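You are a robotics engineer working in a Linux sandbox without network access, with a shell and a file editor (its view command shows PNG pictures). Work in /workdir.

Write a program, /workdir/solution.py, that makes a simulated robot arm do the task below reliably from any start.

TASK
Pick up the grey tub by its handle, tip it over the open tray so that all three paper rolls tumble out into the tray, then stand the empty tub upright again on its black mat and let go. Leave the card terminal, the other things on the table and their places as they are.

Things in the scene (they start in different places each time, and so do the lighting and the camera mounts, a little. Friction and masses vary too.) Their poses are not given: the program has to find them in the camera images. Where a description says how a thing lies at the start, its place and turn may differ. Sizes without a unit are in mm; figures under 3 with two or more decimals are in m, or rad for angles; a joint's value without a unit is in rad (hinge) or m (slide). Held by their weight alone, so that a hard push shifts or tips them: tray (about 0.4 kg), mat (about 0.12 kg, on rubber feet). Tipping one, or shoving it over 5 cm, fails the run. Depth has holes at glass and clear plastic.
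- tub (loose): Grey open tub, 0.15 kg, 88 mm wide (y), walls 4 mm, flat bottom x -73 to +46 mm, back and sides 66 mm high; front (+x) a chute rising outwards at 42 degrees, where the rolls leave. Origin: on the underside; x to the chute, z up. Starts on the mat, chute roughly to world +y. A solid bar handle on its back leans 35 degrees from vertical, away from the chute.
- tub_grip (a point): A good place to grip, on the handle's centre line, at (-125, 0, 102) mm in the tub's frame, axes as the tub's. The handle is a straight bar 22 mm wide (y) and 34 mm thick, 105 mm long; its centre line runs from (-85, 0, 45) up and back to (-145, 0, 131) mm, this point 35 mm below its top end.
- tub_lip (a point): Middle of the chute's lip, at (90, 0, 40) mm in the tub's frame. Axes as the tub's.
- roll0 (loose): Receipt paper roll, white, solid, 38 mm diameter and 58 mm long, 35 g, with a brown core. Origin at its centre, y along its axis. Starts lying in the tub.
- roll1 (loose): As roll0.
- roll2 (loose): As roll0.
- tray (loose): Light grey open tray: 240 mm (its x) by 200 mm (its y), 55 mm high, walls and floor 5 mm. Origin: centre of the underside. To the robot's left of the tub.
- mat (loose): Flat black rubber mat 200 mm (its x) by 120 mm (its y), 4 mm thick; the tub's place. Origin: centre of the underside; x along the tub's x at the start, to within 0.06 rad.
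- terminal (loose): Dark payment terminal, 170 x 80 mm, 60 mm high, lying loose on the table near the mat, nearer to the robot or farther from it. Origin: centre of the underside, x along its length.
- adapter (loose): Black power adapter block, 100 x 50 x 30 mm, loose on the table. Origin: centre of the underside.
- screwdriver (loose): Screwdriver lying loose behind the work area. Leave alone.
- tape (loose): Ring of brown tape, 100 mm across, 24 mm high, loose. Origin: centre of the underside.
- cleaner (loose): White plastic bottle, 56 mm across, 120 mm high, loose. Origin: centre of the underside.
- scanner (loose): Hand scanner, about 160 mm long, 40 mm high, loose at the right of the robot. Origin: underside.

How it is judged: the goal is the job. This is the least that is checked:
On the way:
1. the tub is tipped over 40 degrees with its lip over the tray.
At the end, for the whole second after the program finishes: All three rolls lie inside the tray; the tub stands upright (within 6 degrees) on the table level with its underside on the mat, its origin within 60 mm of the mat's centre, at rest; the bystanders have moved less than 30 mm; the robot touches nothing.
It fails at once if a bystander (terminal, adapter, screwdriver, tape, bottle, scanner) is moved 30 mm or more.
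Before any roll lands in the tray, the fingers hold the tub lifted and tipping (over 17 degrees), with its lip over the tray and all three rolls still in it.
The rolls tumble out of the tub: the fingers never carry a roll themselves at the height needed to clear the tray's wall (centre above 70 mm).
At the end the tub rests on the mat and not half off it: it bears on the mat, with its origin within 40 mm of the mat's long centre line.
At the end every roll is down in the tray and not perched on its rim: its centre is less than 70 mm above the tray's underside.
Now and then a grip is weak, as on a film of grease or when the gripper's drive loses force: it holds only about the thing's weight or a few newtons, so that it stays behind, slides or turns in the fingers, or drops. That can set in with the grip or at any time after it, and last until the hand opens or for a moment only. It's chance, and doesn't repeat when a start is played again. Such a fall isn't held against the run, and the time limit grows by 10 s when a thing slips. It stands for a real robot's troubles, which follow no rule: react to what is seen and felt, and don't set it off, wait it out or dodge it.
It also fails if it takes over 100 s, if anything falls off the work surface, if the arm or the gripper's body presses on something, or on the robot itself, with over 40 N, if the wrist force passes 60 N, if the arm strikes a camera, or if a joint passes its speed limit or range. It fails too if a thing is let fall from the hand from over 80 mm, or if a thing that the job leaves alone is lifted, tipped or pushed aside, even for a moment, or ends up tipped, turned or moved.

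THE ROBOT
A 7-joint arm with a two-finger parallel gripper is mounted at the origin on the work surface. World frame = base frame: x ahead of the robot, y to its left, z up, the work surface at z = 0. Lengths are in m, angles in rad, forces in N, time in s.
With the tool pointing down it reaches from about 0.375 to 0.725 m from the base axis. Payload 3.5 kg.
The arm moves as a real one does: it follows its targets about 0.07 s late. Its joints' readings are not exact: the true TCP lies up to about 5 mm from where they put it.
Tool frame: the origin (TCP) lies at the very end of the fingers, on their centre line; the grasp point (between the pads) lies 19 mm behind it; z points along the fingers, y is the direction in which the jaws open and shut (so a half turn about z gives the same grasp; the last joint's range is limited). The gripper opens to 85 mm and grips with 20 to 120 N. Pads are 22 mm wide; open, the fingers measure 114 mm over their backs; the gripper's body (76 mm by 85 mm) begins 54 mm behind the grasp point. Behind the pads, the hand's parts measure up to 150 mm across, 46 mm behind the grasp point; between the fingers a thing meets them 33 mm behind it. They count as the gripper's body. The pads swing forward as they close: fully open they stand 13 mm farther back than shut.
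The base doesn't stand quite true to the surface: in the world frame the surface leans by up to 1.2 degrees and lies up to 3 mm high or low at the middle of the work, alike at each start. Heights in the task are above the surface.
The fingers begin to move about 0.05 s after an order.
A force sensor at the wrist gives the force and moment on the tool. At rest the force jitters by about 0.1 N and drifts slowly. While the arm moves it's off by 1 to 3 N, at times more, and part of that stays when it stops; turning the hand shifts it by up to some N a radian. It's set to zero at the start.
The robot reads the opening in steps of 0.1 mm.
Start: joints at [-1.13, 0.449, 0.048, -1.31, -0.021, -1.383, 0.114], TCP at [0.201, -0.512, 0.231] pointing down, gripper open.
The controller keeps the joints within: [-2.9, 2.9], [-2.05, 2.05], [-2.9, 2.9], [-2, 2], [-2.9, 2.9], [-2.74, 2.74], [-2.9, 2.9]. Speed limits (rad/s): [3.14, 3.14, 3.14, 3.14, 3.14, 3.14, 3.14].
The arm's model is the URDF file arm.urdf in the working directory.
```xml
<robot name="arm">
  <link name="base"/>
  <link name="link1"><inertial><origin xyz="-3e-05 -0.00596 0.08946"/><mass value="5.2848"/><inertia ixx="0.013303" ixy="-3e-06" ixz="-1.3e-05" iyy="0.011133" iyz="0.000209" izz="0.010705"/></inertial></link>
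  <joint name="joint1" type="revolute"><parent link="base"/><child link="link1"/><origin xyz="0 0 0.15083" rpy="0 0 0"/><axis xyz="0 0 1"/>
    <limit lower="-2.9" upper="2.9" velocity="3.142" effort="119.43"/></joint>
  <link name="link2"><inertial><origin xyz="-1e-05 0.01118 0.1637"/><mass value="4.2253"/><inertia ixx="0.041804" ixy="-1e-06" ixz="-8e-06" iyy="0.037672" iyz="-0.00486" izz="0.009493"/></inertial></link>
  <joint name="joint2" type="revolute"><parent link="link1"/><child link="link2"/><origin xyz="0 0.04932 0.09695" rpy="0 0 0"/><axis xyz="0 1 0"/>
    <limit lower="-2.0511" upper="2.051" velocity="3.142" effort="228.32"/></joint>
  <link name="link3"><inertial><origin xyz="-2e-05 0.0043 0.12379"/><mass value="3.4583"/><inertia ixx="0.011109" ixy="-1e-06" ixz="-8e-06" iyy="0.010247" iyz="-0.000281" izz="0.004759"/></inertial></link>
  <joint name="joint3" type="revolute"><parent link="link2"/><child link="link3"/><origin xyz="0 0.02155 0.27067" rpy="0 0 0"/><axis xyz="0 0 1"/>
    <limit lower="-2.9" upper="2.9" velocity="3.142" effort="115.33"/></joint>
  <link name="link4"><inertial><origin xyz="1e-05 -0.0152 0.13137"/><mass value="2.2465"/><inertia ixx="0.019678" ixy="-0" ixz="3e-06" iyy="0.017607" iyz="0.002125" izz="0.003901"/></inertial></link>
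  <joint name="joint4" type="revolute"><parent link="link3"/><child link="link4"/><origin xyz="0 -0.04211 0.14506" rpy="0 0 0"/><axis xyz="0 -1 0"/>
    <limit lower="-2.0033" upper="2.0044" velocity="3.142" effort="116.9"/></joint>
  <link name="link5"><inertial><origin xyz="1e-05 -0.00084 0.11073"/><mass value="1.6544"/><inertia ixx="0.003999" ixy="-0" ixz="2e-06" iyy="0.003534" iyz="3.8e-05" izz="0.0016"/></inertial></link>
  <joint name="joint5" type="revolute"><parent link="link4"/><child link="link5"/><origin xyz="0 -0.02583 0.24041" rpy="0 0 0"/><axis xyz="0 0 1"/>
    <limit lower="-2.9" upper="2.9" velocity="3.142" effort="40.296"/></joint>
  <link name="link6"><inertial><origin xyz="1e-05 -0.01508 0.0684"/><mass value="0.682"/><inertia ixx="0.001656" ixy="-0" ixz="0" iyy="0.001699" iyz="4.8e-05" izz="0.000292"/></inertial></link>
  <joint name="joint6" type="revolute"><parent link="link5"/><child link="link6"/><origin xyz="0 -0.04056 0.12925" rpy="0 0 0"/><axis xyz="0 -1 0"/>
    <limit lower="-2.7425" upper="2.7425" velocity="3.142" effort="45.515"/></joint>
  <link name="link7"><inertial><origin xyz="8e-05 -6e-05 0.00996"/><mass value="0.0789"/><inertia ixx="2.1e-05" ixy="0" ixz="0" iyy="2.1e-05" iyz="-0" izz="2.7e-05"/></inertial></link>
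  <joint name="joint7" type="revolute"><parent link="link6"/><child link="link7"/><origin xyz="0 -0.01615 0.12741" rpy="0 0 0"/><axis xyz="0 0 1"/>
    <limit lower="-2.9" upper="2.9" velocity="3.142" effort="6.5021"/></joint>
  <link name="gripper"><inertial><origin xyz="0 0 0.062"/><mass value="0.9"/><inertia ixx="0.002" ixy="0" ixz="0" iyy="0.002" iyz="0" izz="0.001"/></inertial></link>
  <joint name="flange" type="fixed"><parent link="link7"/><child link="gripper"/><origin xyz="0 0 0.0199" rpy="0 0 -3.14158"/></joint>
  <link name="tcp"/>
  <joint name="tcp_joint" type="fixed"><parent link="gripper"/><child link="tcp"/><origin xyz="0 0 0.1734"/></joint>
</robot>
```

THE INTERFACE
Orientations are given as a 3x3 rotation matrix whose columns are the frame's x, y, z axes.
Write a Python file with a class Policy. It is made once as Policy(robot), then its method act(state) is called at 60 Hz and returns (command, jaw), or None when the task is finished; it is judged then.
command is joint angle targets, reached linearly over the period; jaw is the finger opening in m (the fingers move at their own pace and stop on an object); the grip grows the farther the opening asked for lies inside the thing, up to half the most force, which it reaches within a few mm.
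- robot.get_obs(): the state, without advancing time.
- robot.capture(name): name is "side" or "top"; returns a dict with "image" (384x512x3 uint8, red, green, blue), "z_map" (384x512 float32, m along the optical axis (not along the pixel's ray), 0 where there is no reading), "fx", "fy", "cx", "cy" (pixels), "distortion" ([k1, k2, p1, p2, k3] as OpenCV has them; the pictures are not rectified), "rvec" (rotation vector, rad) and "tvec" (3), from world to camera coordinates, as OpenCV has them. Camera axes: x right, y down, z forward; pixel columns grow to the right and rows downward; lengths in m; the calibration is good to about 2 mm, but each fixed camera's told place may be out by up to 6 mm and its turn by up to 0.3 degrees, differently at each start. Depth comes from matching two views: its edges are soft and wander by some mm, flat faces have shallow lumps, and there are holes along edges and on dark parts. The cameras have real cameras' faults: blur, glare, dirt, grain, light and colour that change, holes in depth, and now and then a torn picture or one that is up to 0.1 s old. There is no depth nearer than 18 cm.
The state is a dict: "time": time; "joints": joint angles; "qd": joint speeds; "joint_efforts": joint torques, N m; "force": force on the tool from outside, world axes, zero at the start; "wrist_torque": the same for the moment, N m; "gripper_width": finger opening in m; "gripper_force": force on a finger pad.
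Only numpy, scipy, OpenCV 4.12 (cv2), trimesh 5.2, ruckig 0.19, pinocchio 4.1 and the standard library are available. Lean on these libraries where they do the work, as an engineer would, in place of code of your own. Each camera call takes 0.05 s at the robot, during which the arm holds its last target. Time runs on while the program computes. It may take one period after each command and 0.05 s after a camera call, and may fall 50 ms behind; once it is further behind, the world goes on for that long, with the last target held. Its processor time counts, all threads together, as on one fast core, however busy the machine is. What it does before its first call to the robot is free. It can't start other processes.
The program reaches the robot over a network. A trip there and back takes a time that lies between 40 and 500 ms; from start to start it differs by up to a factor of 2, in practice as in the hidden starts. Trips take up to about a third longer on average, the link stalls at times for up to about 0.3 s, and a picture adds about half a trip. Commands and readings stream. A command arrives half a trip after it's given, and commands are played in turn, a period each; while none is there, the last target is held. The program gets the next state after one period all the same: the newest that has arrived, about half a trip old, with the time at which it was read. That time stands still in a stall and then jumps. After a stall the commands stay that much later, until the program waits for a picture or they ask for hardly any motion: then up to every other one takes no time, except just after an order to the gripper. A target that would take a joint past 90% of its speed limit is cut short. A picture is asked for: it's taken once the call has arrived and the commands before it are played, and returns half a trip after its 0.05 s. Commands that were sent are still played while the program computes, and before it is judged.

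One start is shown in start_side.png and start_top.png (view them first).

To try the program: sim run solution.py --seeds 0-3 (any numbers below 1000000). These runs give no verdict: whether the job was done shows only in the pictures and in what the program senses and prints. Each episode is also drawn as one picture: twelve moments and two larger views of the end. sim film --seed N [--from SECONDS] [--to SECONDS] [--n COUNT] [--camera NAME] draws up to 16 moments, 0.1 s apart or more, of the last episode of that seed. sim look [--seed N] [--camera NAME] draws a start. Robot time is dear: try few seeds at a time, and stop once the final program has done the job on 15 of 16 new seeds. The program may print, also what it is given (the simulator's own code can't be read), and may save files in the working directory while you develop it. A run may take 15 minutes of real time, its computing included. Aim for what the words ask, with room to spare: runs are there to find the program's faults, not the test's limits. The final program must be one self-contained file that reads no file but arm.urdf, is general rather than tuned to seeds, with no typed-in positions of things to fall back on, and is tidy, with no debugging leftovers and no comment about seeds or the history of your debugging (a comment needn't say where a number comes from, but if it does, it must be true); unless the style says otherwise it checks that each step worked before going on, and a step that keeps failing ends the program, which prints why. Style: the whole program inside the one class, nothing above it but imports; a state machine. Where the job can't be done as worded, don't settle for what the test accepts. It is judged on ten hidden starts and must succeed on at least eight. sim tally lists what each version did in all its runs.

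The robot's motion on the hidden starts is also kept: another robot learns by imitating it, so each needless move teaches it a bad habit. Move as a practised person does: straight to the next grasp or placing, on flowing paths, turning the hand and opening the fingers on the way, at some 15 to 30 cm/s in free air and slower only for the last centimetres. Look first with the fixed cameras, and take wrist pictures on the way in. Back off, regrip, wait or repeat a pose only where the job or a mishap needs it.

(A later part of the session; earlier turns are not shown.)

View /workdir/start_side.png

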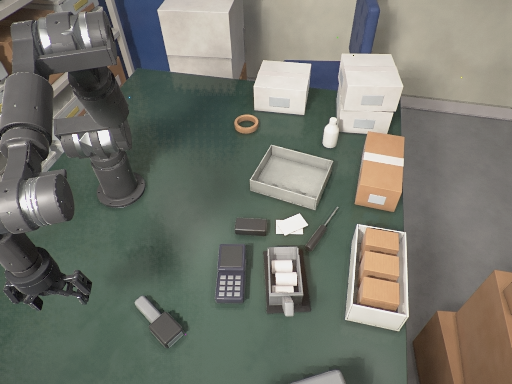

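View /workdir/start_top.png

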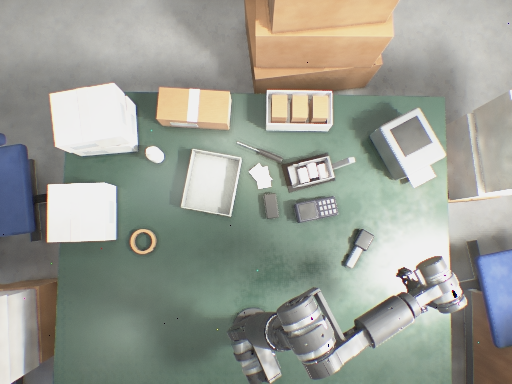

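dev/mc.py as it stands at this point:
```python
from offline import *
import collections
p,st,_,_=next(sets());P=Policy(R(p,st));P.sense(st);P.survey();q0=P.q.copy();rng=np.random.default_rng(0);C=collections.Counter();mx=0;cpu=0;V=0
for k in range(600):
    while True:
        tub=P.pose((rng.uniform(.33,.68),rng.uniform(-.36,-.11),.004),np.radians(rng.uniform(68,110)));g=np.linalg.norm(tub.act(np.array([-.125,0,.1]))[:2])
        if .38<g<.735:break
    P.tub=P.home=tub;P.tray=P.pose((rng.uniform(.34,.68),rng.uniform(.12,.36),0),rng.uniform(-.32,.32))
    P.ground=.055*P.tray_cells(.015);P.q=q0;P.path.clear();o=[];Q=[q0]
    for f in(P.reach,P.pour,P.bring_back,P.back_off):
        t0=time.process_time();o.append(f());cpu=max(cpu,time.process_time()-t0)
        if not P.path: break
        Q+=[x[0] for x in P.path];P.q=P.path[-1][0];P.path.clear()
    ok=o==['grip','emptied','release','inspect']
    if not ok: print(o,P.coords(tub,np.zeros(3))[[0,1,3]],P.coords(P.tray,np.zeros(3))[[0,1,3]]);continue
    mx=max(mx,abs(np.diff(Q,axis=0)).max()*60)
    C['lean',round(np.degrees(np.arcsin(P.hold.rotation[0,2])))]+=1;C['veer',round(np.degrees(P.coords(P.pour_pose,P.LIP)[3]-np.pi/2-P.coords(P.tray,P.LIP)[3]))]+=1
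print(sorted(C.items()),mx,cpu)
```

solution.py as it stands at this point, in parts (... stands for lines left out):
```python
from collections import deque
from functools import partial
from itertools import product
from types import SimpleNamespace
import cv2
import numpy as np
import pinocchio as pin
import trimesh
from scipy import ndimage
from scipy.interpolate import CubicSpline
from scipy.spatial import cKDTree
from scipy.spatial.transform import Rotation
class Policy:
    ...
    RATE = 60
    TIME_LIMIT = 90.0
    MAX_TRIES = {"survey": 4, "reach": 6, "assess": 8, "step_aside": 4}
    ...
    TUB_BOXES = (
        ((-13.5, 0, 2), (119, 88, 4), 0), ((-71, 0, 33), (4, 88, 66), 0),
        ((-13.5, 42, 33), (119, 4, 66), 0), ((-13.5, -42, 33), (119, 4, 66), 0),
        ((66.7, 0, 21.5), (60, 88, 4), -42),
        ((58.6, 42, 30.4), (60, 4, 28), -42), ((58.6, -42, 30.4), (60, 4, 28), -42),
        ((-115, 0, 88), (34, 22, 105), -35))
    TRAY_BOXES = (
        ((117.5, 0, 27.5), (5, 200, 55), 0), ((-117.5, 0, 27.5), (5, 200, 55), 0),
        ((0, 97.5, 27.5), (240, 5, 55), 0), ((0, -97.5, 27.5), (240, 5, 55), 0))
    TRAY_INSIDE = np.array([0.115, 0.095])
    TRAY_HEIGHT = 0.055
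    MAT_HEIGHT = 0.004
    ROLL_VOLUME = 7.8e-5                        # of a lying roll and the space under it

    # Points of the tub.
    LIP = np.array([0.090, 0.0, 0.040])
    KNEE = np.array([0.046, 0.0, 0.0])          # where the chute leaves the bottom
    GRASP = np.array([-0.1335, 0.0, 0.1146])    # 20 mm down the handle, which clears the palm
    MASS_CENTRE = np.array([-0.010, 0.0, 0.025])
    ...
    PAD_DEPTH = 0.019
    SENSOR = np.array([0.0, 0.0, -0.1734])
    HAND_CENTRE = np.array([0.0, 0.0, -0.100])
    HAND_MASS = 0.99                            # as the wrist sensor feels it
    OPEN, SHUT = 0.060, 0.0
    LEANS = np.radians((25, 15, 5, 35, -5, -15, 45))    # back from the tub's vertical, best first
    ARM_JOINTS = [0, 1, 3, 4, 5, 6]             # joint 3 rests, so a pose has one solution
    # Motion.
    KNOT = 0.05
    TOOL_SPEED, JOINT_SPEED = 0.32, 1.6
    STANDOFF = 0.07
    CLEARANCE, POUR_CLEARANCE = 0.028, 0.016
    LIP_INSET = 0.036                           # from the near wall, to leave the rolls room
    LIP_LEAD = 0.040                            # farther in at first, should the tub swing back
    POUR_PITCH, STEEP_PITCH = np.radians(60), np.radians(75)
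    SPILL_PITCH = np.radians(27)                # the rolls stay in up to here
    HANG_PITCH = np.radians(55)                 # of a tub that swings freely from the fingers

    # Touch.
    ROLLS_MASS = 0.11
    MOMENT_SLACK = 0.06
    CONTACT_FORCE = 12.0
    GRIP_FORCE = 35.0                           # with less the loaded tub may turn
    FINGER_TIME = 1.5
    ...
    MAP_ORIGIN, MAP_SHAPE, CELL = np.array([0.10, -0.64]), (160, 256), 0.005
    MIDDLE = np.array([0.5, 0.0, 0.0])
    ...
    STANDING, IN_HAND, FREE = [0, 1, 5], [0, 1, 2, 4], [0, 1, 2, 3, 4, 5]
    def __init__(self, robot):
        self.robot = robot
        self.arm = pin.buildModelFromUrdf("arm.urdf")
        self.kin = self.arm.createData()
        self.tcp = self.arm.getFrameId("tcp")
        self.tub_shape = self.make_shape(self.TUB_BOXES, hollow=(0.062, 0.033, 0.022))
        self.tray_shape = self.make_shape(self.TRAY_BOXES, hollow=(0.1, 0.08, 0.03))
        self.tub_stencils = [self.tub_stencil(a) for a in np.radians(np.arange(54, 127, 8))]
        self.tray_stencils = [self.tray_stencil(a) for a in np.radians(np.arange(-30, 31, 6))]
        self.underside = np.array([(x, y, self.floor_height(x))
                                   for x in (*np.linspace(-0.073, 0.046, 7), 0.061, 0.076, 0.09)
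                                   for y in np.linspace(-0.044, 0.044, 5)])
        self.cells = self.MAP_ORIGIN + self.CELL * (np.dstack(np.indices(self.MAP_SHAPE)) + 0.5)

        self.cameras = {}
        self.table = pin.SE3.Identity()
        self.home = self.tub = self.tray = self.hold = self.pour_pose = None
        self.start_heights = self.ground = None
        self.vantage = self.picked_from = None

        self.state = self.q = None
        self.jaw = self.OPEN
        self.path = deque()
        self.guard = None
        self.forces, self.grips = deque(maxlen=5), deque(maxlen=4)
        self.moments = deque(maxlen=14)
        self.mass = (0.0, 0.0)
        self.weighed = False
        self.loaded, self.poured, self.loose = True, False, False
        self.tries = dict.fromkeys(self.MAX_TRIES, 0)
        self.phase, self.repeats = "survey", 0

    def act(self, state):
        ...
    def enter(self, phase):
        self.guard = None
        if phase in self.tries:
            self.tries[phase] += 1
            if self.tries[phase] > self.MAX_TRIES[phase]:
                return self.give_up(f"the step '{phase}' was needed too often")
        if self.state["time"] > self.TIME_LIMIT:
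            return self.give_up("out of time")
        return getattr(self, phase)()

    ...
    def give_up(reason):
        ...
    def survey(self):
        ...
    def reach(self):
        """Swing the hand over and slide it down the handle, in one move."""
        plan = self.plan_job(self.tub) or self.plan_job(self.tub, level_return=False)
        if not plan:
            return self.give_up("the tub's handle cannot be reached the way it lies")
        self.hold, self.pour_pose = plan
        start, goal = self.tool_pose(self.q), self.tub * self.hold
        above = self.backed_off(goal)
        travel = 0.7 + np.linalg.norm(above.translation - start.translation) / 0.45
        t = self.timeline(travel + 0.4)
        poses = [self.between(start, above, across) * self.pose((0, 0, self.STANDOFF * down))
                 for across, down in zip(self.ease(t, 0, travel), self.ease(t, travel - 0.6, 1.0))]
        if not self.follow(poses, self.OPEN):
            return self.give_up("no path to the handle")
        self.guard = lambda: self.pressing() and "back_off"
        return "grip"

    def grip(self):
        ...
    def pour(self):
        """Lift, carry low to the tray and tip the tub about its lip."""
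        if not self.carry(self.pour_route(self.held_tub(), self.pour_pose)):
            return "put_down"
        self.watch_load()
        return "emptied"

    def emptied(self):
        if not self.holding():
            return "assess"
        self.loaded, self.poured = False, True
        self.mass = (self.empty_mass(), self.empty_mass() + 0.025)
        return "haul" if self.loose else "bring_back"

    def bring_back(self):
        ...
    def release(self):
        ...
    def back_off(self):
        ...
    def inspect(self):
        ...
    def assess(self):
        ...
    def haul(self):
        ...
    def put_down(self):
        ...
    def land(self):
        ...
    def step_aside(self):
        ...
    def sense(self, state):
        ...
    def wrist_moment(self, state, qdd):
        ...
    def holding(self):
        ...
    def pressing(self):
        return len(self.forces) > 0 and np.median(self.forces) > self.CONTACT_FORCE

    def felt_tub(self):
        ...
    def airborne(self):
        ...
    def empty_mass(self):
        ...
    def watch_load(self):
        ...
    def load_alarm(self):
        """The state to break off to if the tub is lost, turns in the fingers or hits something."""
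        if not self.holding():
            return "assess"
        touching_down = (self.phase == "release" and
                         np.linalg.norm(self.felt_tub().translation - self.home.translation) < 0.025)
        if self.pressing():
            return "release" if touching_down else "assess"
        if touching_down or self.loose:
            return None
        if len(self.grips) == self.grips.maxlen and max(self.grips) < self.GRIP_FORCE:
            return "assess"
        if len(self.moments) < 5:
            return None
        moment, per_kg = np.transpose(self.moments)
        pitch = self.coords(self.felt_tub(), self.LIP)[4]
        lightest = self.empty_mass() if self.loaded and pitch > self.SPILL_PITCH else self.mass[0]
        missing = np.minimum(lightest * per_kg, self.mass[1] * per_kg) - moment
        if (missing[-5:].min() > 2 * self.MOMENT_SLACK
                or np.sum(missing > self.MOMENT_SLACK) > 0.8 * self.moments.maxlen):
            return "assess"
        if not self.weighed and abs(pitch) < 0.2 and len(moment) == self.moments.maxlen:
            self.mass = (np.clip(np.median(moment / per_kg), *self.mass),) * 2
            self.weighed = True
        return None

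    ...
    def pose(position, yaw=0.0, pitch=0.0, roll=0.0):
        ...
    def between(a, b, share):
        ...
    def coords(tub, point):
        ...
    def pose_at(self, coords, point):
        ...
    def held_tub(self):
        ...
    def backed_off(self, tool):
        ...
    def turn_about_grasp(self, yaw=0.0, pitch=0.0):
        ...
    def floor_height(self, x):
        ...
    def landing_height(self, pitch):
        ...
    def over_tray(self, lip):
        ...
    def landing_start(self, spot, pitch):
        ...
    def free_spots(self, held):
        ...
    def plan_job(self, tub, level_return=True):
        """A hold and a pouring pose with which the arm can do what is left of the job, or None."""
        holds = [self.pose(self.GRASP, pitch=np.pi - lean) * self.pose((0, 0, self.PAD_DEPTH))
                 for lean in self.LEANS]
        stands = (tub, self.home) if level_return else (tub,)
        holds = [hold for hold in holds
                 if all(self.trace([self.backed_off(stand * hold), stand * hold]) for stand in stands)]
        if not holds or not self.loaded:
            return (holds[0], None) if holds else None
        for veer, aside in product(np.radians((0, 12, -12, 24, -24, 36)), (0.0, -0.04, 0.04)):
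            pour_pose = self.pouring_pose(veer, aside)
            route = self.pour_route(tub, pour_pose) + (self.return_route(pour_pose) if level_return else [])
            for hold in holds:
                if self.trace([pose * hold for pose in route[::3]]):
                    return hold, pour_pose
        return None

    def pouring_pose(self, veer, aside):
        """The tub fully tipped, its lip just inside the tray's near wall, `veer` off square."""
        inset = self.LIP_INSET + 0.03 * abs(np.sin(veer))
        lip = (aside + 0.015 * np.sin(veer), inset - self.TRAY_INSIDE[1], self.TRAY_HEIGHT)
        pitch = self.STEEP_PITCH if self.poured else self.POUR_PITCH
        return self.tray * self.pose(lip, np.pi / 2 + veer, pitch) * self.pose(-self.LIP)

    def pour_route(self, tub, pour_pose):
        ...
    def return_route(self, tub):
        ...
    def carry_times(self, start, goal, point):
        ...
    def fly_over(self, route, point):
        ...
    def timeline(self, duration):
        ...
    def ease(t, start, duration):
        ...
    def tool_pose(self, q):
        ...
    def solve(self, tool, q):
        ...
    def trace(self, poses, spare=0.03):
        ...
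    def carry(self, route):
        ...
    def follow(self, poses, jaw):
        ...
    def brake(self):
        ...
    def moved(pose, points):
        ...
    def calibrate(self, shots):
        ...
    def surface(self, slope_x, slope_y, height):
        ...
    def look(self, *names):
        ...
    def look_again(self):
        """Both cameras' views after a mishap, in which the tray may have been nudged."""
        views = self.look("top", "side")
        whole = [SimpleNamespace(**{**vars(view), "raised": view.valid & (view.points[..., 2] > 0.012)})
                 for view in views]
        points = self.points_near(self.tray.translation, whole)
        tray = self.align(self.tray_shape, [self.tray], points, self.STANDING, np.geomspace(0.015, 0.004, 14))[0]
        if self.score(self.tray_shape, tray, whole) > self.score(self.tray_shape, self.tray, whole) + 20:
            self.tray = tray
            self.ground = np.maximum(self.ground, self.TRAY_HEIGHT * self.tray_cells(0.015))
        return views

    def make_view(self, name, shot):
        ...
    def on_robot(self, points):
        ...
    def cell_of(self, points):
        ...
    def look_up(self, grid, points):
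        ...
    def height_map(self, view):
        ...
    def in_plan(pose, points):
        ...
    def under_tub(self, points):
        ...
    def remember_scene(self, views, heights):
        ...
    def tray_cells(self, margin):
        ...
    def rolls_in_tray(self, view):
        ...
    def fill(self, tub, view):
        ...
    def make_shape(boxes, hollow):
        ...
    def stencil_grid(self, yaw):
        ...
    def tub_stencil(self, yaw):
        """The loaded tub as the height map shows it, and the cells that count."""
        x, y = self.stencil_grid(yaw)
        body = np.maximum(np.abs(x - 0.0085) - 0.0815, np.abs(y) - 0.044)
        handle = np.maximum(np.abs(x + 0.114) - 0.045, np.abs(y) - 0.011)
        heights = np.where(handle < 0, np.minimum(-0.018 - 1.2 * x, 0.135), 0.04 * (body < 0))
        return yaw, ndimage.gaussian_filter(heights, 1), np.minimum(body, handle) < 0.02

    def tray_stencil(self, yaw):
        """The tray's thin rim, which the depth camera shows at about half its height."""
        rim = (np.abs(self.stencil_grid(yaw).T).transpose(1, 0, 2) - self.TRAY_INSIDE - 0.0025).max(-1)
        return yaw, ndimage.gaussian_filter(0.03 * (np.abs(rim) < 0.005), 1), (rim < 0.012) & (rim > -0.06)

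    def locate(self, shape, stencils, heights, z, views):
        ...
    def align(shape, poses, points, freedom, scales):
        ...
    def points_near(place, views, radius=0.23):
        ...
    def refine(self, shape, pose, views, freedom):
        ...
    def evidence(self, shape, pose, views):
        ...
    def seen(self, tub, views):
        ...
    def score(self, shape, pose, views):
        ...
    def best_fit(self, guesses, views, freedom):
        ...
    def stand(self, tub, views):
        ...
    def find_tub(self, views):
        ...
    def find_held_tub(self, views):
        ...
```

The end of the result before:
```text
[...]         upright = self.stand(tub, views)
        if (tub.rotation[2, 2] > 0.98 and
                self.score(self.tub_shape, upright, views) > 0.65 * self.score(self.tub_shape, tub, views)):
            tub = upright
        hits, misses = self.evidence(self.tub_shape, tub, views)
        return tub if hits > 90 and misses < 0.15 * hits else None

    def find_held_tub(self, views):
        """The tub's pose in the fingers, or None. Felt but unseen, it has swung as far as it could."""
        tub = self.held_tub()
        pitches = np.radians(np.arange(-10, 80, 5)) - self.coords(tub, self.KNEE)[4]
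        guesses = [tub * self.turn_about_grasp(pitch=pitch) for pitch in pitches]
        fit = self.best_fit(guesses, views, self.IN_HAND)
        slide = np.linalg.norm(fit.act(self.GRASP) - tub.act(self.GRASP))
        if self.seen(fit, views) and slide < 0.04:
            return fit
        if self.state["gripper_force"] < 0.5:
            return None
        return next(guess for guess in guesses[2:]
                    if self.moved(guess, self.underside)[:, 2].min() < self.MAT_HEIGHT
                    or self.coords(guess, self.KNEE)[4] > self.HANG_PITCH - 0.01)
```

```bash
cd /workdir; python3 - <<'E'
s=open('solution.py').read()
def sub(a,b,new):
    global s
    i=s.index(a);j=s.index(b,i);s=s[:i]+new+s[j:]
def rep(a,b,n=1):
    global s
    assert s.count(a)==n,(a,s.count(a)); s=s.replace(a,b)
rep("# of a lying roll and the space under it","# that a lying roll adds to the height map")
rep("    POUR_PITCH, STEEP","    AIMS = tuple(product(np.radians((0, 12, -12, 24, -24, 36)), (0.0, -0.04, 0.04)))    # veer, aside\n    POUR_PITCH, STEEP")
rep("self.hold = self.pour_pose = None","self.hold = self.aim = None")
rep("self.hold, self.pour_pose = plan","self.hold, self.aim = plan")
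sub("        if not self.carry(self.pour_route(self.held_tub()","    def emptied(self):",'''        for aim in (self.aim, *self.AIMS):
            if self.carry(self.pour_route(self.held_tub(), self.pouring_pose(*aim))):
                self.watch_load()
                return "emptied"
        return "put_down"

''')
rep('''    def emptied(self):
''','''    def emptied(self):
        """The tub is fully tipped; from here on it counts as empty."""
''')
rep('''        for veer, aside in product(np.radians((0, 12, -12, 24, -24, 36)), (0.0, -0.04, 0.04)):
            pour_pose = self.pouring_pose(veer, aside)
''','''        for aim in self.AIMS:
            pour_pose = self.pouring_pose(*aim)
''')
rep("return hold, pour_pose","return hold, aim")
rep("A hold and a pouring pose with","A hold and an aim with")
rep('''its lip just inside the tray's near wall, `veer` off square."""''','''its lip inside the tray's near wall, `aside` along it and `veer` off square."""''')
rep('''        self.guard = None
        if phase in''','''        self.guard = None
        self.forces.clear()
        if phase in''')
rep("len(self.forces) > 0 and","len(self.forces) == self.forces.maxlen and")
rep('''        if self.pressing():
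            return "release" if''','''        if self.pressing() and self.airborne():
            return "release" if''')
rep('''        rim = (np.abs(self.stencil_grid(yaw).T).transpose(1, 0, 2) - self.TRAY_INSIDE - 0.0025).max(-1)
''','''        x, y = self.stencil_grid(yaw)
        rim = np.maximum(np.abs(x) - self.TRAY_INSIDE[0], np.abs(y) - self.TRAY_INSIDE[1]) - 0.0025
''')
rep('''        tray = self.align(self.tray_shape, [self.tray], points, self.STANDING, np.geomspace(0.015, 0.004, 14))[0]
''','''        scales = np.geomspace(0.015, 0.004, 14)
        tray = self.align(self.tray_shape, [self.tray], points, self.STANDING, scales)[0]
''')
open('solution.py','w').write(s)
E
sed -n 305,660p solution.py; awk 'length>112' solution.py | wc -l; sed -i 's/P.pour_pose/P.pouring_pose(*P.aim)/' dev/mc.py dev/offline.py; OMP_NUM_THREADS=1 python3 dev/mc.py | grep -v Stopped
```

```text
        route[:, 4] = start[4] + (goal[4] - start[4]) * self.ease(t, 0, lift)
        route[:, 2] = start[2] + (self.fly_over(route, self.KNEE) - start[2]) * self.ease(t, 0, lift)
        if not self.carry([self.pose_at(c, self.KNEE) for c in route]):
            return "put_down"
        self.guard = lambda: (self.pressing() or not self.holding()) and "assess"
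        return "assess"

    def put_down(self):
        """Slide the tub, nose on the table so that the rolls stay in, to the nearest free spot."""
        held = self.held_tub()
        for shift, self.tub in self.free_spots(held):
            if not self.plan_job(self.tub):
                continue
            duration = 0.6 + np.linalg.norm(shift) / 0.15
            steps = self.ease(self.timeline(duration), 0, duration)
            if not shift.any() or self.carry([self.pose((*(step * shift), 0)) * held for step in steps]):
                return "land"
        return self.give_up("no room to put the tub down")

    def land(self):
        """Stand the tub on its nose and lay it back; it turns in the fingers as far as it must."""
        start, goal = self.coords(self.held_tub(), self.KNEE), self.coords(self.tub, self.KNEE)
        gap = start[2] - self.landing_height(start[4])
        sink = 0.4 + abs(gap) / 0.06
        lay_from, lay = sink - 0.4, 0.8 + 1.6 * abs(start[4])
        t = self.timeline(lay_from + lay)
        laid = self.ease(t, lay_from, lay)
        route = start + np.outer(laid, goal - start)
        route[:, 2] = self.landing_height(route[:, 4]) + gap * (1 - self.ease(t, 0, sink))
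        lean = np.arctan2(self.hold.rotation[0, 2], -self.hold.rotation[2, 2])
        for final_lean in sorted(self.LEANS, reverse=True):
            turns = max(lean - final_lean, 0.0) * laid ** 2
            poses = [self.pose_at(c, self.KNEE) * self.turn_about_grasp(pitch=a) * self.hold
                     for c, a in zip(route, turns)]
            if self.trace([self.backed_off(poses[-1])]) and self.follow(poses, self.SHUT):
                self.guard = lambda: (self.pressing() or not self.holding()) and "release"
                return "release"
        return self.give_up("no path to put the tub down")

    def step_aside(self):
        """Clear the cameras' view, going up and back to where the arm started."""
        start = self.tool_pose(self.q)
        distance = np.linalg.norm(self.vantage.translation - start.translation)
        if distance > 0.01:
            travel = 0.9 + distance / 0.45
            t = self.timeline(0.3 + travel)
            rise = max(0.28 - start.translation[2], 0.03) * self.ease(t, 0, 0.8)
            for share in (1.0, 0.5, 0.0):
                poses = [self.between(self.pose((0, 0, share * up)) * start, self.vantage, across)
                         for up, across in zip(rise, self.ease(t, 0.3, travel))]
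                if self.follow(poses, self.OPEN):
                    break
        return "inspect"

    # ------------------------------------------------------------------ touch

    def sense(self, state):
        before, self.state = self.state, state
        if before is None:
            self.q = np.array(state["joints"])
        elif state["time"] > before["time"]:
            self.forces.append(np.linalg.norm(state["force"]))
            self.grips.append(state["gripper_force"])
            qdd = (state["qd"] - before["qd"]) / (state["time"] - before["time"])
            if self.guard == self.load_alarm and np.abs(qdd).max() < 8.0 and self.airborne():
                self.moments.append(self.wrist_moment(state, qdd))

    def wrist_moment(self, state, qdd):
        """The load's chute-down moment at the wrist, and what a kilogram of tub should give."""
        pin.forwardKinematics(self.arm, self.kin, state["joints"], state["qd"], qdd)
        rotation = pin.updateFramePlacement(self.arm, self.kin, self.tcp).rotation
        spin = pin.getFrameVelocity(self.arm, self.kin, self.tcp).angular
        push = pin.getFrameClassicalAcceleration(self.arm, self.kin, self.tcp)
        points = np.array([self.HAND_CENTRE, self.hold.actInv(self.MASS_CENTRE)])
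        pull = (-9.81 * rotation[2] - push.linear - np.cross(push.angular, points)
                - np.cross(spin, np.cross(spin, points)))
        hand, per_kg = np.cross(points - self.SENSOR, pull)[:, 1]
        return state["wrist_torque"] @ rotation[:, 1] - self.HAND_MASS * hand, per_kg

    def holding(self):
        return 0.015 < self.state["gripper_width"] < 0.030

    def pressing(self):
        return len(self.forces) == self.forces.maxlen and np.median(self.forces) > self.CONTACT_FORCE

    def felt_tub(self):
        return self.tool_pose(self.state["joints"]) * self.hold.inverse()

    def airborne(self):
        return np.linalg.norm(self.felt_tub().translation - self.picked_from) > 0.005

    def empty_mass(self):
        return max(self.mass[0] - self.ROLLS_MASS, 0.11)

    def watch_load(self):
        self.moments.clear()
        self.grips.clear()
        self.guard = self.load_alarm

    def load_alarm(self):
        """The state to break off to if the tub is lost, turns in the fingers or hits something."""
        if not self.holding():
            return "assess"
        touching_down = (self.phase == "release" and
                         np.linalg.norm(self.felt_tub().translation - self.home.translation) < 0.025)
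        if self.pressing() and self.airborne():
            return "release" if touching_down else "assess"
        if touching_down or self.loose:
            return None
        if len(self.grips) == self.grips.maxlen and max(self.grips) < self.GRIP_FORCE:
            return "assess"
        if len(self.moments) < 5:
            return None
        moment, per_kg = np.transpose(self.moments)
        pitch = self.coords(self.felt_tub(), self.LIP)[4]
        lightest = self.empty_mass() if self.loaded and pitch > self.SPILL_PITCH else self.mass[0]
        missing = np.minimum(lightest * per_kg, self.mass[1] * per_kg) - moment
        if (missing[-5:].min() > 2 * self.MOMENT_SLACK
                or np.sum(missing > self.MOMENT_SLACK) > 0.8 * self.moments.maxlen):
            return "assess"
        if not self.weighed and abs(pitch) < 0.2 and len(moment) == self.moments.maxlen:
            self.mass = (np.clip(np.median(moment / per_kg), *self.mass),) * 2
            self.weighed = True
        return None

    # ------------------------------------------------------------------ geometry

    @staticmethod
    def pose(position, yaw=0.0, pitch=0.0, roll=0.0):
        return pin.SE3(pin.rpy.rpyToMatrix(roll, pitch, yaw), np.array(position, float))

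    @staticmethod
    def between(a, b, share):
        turn = pin.exp3(share * pin.log3(a.rotation.T @ b.rotation))
        return pin.SE3(a.rotation @ turn, a.translation + share * (b.translation - a.translation))

    @staticmethod
    def coords(tub, point):
        """A tub's pose as the place of one of its points, then its yaw, pitch and roll."""
        roll, pitch, yaw = pin.rpy.matrixToRpy(tub.rotation)
        return np.r_[tub.act(point), (yaw + np.pi / 2) % (2 * np.pi) - np.pi / 2, pitch, roll]

    def pose_at(self, coords, point):
        return self.pose(coords[:3], *coords[3:]) * self.pose(-point)

    def held_tub(self):
        return self.tool_pose(self.q) * self.hold.inverse()

    def backed_off(self, tool):
        return tool * self.pose((0, 0, -self.STANDOFF))

    def turn_about_grasp(self, yaw=0.0, pitch=0.0):
        return self.pose(self.GRASP, yaw, pitch) * self.pose(-self.GRASP)

    def floor_height(self, x):
        """Height of the tub's underside at x, in its own frame."""
        return np.maximum(x - self.KNEE[0], 0.0) * self.LIP[2] / (self.LIP[0] - self.KNEE[0])

    def landing_height(self, pitch):
        """Height of the knee with the tub just clear of the mat; more so the steeper it stands."""
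        x, _, z = (self.underside - self.KNEE).T
        resting = (np.multiply.outer(np.sin(pitch), x) - np.multiply.outer(np.cos(pitch), z)).max(-1)
        return resting + self.MAT_HEIGHT + np.interp(pitch, (0, self.HANG_PITCH), (0.003, 0.011))

    def over_tray(self, lip):
        return np.all(np.abs(self.tray.actInv(lip[:3])[:2]) < self.TRAY_INSIDE)

    def landing_start(self, spot, pitch):
        """A pitched tub lands a little ahead of its spot, so that its nose trails and cannot jam."""
        ahead = 0.035 * np.clip(pitch / self.HANG_PITCH, 0.0, 1.0)
        return spot + (ahead * np.cos(spot[3]), ahead * np.sin(spot[3]), 0, 0, pitch, 0)

    def free_spots(self, held):
        """Shifts that the tub's nose can slide, nearest first, each with a place to stand there."""
        start = self.coords(held, self.KNEE)
        level = np.r_[start[:2], self.MAT_HEIGHT, start[3], 0, 0]
        level[:2] -= (self.landing_start(level, start[4]) - level)[:2]
        spot = self.pose_at(level, self.KNEE)
        body, nose = self.moved(spot, self.underside), self.moved(held, self.underside)
        passable = np.maximum(nose[:, 2], self.look_up(self.ground, nose)) + 0.012
        shifts = 0.015 * (np.indices((25, 25)).reshape(2, -1).T - 12)
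        for shift in shifts[np.argsort(np.linalg.norm(shifts, axis=1))]:
            sweep = nose[:, :2] + np.linspace(0, 1, 12)[:, None, None] * shift
            if (np.all(self.look_up(self.ground, body[:, :2] + shift) < body[:, 2] + 0.01)
                    and np.all(self.look_up(self.ground, sweep) < passable)):
                yield shift, self.pose((*shift, 0)) * spot

    # ------------------------------------------------------------------ planning

    def plan_job(self, tub, level_return=True):
        """A hold and an aim with which the arm can do what is left of the job, or None."""
        holds = [self.pose(self.GRASP, pitch=np.pi - lean) * self.pose((0, 0, self.PAD_DEPTH))
                 for lean in self.LEANS]
        stands = (tub, self.home) if level_return else (tub,)
        holds = [hold for hold in holds
                 if all(self.trace([self.backed_off(stand * hold), stand * hold]) for stand in stands)]
        if not holds or not self.loaded:
            return (holds[0], None) if holds else None
        for aim in self.AIMS:
            pour_pose = self.pouring_pose(*aim)
            route = self.pour_route(tub, pour_pose) + (self.return_route(pour_pose) if level_return else [])
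            for hold in holds:
                if self.trace([pose * hold for pose in route[::3]]):
                    return hold, aim
        return None

    def pouring_pose(self, veer, aside):
        """The tub fully tipped, its lip inside the tray's near wall, `aside` along it and `veer` off square."""
        inset = self.LIP_INSET + 0.03 * abs(np.sin(veer))
        lip = (aside + 0.015 * np.sin(veer), inset - self.TRAY_INSIDE[1], self.TRAY_HEIGHT)
        pitch = self.STEEP_PITCH if self.poured else self.POUR_PITCH
        return self.tray * self.pose(lip, np.pi / 2 + veer, pitch) * self.pose(-self.LIP)

    def pour_route(self, tub, pour_pose):
        start, goal = self.coords(tub, self.LIP), self.coords(pour_pose, self.LIP)
        lead = self.LIP_LEAD * np.r_[np.cos(goal[3]), np.sin(goal[3]), 0, 0, 0, 0]
        lift, travel = self.carry_times(start, goal + lead, self.LIP)
        carried = start[4] if self.over_tray(start) else 0.0
        tip_from = lift + travel - 1.1
        t = self.timeline(tip_from + 2.3)
        route = start + np.outer(self.ease(t, lift - 0.4, travel), goal + lead - start)
        route -= np.outer(self.ease(t, tip_from + 0.4, 1.5), lead)
        route[:, 4] = (start[4] + (carried - start[4]) * self.ease(t, 0, lift)
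                       + (goal[4] - carried) * self.ease(t, tip_from, 2.3))
        route[:, 2] = start[2] + (self.fly_over(route, self.LIP) - start[2]) * self.ease(t, 0, lift)
        return [self.pose_at(c, self.LIP) for c in route]

    def return_route(self, tub):
        start, goal = self.coords(tub, self.KNEE), self.coords(self.home, self.KNEE)
        goal[2] += 0.003 if self.tries["assess"] else 0.0005    # a mishap leaves the hold less sure
        lift, travel = self.carry_times(start, goal, self.KNEE)
        leave = max(lift - 0.4, 0.4 * start[4])
        down = max(leave + travel - 0.45, 1.3 * start[4])
        t = self.timeline(down + 0.95)
        route = start + np.outer(self.ease(t, leave, travel), goal - start)
        route[:, 4] = start[4] * (1 - self.ease(t, 0, 0.6 + abs(start[4])))
        route[:, 2] = start[2] + (self.fly_over(route, self.KNEE) - start[2]) * self.ease(t, 0, lift)
        route[:, 2] += (goal[2] - route[:, 2]) * self.ease(t, down, 0.95)
        return [self.pose_at(c, self.KNEE) for c in route]

    def carry_times(self, start, goal, point):
        """Time to lift the tub clear, and time to take it across."""
        rise = abs(self.fly_over(start[None], point)[0] - start[2])
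        return 0.5 + 5 * rise, 0.9 + np.linalg.norm(goal[:2] - start[:2]) / 0.4

    def fly_over(self, route, point):
        """A smooth height for the tub's `point` along a route, low but clear of everything."""
        turns = Rotation.from_euler("ZYX", route[:, 3:]).as_matrix()
        hull = (self.underside - point) @ turns.transpose(0, 2, 1)
        below = np.maximum(self.look_up(self.ground, hull[..., :2] + route[:, None, :2]), 0.01)
        clearance = np.interp(route[:, 4], (0, self.POUR_PITCH), (self.CLEARANCE, self.POUR_CLEARANCE))
        need = (below - hull[..., 2]).max(1) + clearance
        t = self.KNOT * np.arange(len(route))
        arches = need - 0.12 * np.subtract.outer(t, t) ** 2
        return ndimage.gaussian_filter1d(arches.max(1), 0.12 / self.KNOT, mode="nearest")

    def timeline(self, duration):
        return self.KNOT * np.arange(np.ceil(duration / self.KNOT) + 1)

    @staticmethod
    def ease(t, start, duration):
        """Minimum-jerk step from 0 to 1. Steps that overlap in time make one flowing move."""
        u = np.clip((t - start) / duration, 0.0, 1.0)
        return u ** 3 * (10 - 15 * u + 6 * u * u)

    def tool_pose(self, q):
        pin.forwardKinematics(self.arm, self.kin, q)
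        return self.table.actInv(pin.updateFramePlacement(self.arm, self.kin, self.tcp))

    def solve(self, tool, q):
        q = np.array(q)
        for _ in range(30):
            error = pin.log6(self.tool_pose(q).actInv(tool)).vector
            if np.linalg.norm(error) < 2e-5:
                return q
            jacobian = pin.computeFrameJacobian(self.arm, self.kin, q, self.tcp)[:, self.ARM_JOINTS]
            step = np.linalg.solve(jacobian.T @ jacobian + 1e-6 * np.eye(6), jacobian.T @ error)
            q[self.ARM_JOINTS] += step * min(1.0, 0.3 / np.abs(step).max())
        return None

    def trace(self, poses, spare=0.03):
        """Joints for each tool pose, inside their limits and short of a straight elbow, or None."""
        knots = [self.q]
        for pose in poses:
            q = self.solve(pose, knots[-1])
            if (q is None or q[3] > -0.28 - 3 * spare
                    or np.any(np.abs(q) > self.arm.upperPositionLimit - 0.025 - spare)):
                return None
            knots.append(q)
        return knots[1:]

    def carry(self, route):
        return self.follow([tub * self.hold for tub in route], self.SHUT)

    def follow(self, poses, jaw):
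        """Queue a move through tool poses a knot apart, slowed wherever it would be too fast."""
        knots = self.trace(poses, spare=0.0)
        if not knots:
            return False
        strides = np.linalg.norm(np.diff([p.translation for p in poses], axis=0), axis=1)
        turns = np.abs(np.diff(knots, axis=0)).max(1)
        steps = (self.KNOT ** 4 + (strides / self.TOOL_SPEED) ** 4 + (turns / self.JOINT_SPEED) ** 4) ** 0.25
        times = np.r_[0, np.cumsum(steps)]
        ticks = np.linspace(0, times[-1], int(np.ceil(times[-1] * self.RATE)) + 1)[1:]
        self.path.extend((q, jaw) for q in CubicSpline(times, knots, bc_type="clamped")(ticks))
        return True

    def brake(self):
        """Come to a stop along the queued path."""
        ahead = np.array([self.q] + [q for q, _ in self.path])
        self.path.clear()
        for index in np.minimum(np.cumsum(np.linspace(1, 0, 12)), len(ahead) - 1):
            low, high = ahead[int(index)], ahead[int(np.ceil(index))]
            self.path.append((low + index % 1 * (high - low), self.jaw))

    # ------------------------------------------------------------------ cameras and maps

    @staticmethod
    def moved(pose, points):
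        return points @ pose.rotation.T + pose.translation

    def calibrate(self, shots):
        """Level each camera to the table it sees; their mean lean is the table's own."""
        leans = []
        for name, shot in shots.items():
            lens = np.array([[shot["fx"], 0, shot["cx"]], [0, shot["fy"], shot["cy"]], [0, 0, 1]])
            distortion, depth = np.array(shot["distortion"]), shot["z_map"]
            pixels = np.dstack(np.indices(depth.shape, np.float32)[::-1]).reshape(-1, 1, 2)
            rays = cv2.undistortPoints(pixels, lens, distortion).reshape(*depth.shape, 2)
            rays = np.dstack([rays, np.ones_like(depth)])
            told = pin.SE3(pin.exp3(np.array(shot["rvec"])), np.array(shot["tvec"])).inverse()
            points = self.moved(told, (rays * depth[..., None])[::2, ::2].reshape(-1, 3)) - self.MIDDLE
            points = points[np.all(np.abs(points) < (0.3, 0.45, 0.03), axis=1)]
            if len(points) < 1000:
                print(f"The {name} camera does not show the table.")
                return False
            basis, flat = np.c_[points[:, :2], np.ones(len(points))], slice(None)
            for limit in (0.015, 0.008, 0.006, 0.006):
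                plane = np.linalg.lstsq(basis[flat], points[flat, 2], rcond=None)[0]
                flat = np.abs(basis @ plane - points[:, 2]) < limit
            leans.append(plane[:2])
            self.cameras[name] = SimpleNamespace(lens=lens, distortion=distortion, rays=rays,
                                                 scenery=np.inf, pose=self.surface(*plane).actInv(told))
        self.table = self.surface(*np.mean(leans, axis=0), 0.0)
        return True

    def surface(self, slope_x, slope_y, height):
        return self.pose(self.MIDDLE + (0, 0, height), 0, -slope_x, slope_y) * self.pose(-self.MIDDLE)

    def look(self, *names):
        shots = {name: self.robot.capture(name) for name in names}
        self.state = self.robot.get_obs()
        return [self.make_view(name, shot) for name, shot in shots.items()]

    def look_again(self):
        """Both cameras' views after a mishap, in which the tray may have been nudged."""
0
['done'] [ 0.472 -0.337  1.328] [ 0.674  0.351 -0.318]
['done'] [ 0.375 -0.289  1.85 ] [ 0.659  0.348 -0.312]
[(('lean', -15), 6), (('lean', -5), 76), (('lean', 5), 76), (('lean', 15), 106), (('lean', 25), 315), (('lean', 35), 10), (('lean', 45), 9), (('veer', 0), 569), (('veer', 12), 18), (('veer', 24), 7), (('veer', 36), 4)] 1.4424170841567596 0.7077149590000005
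```

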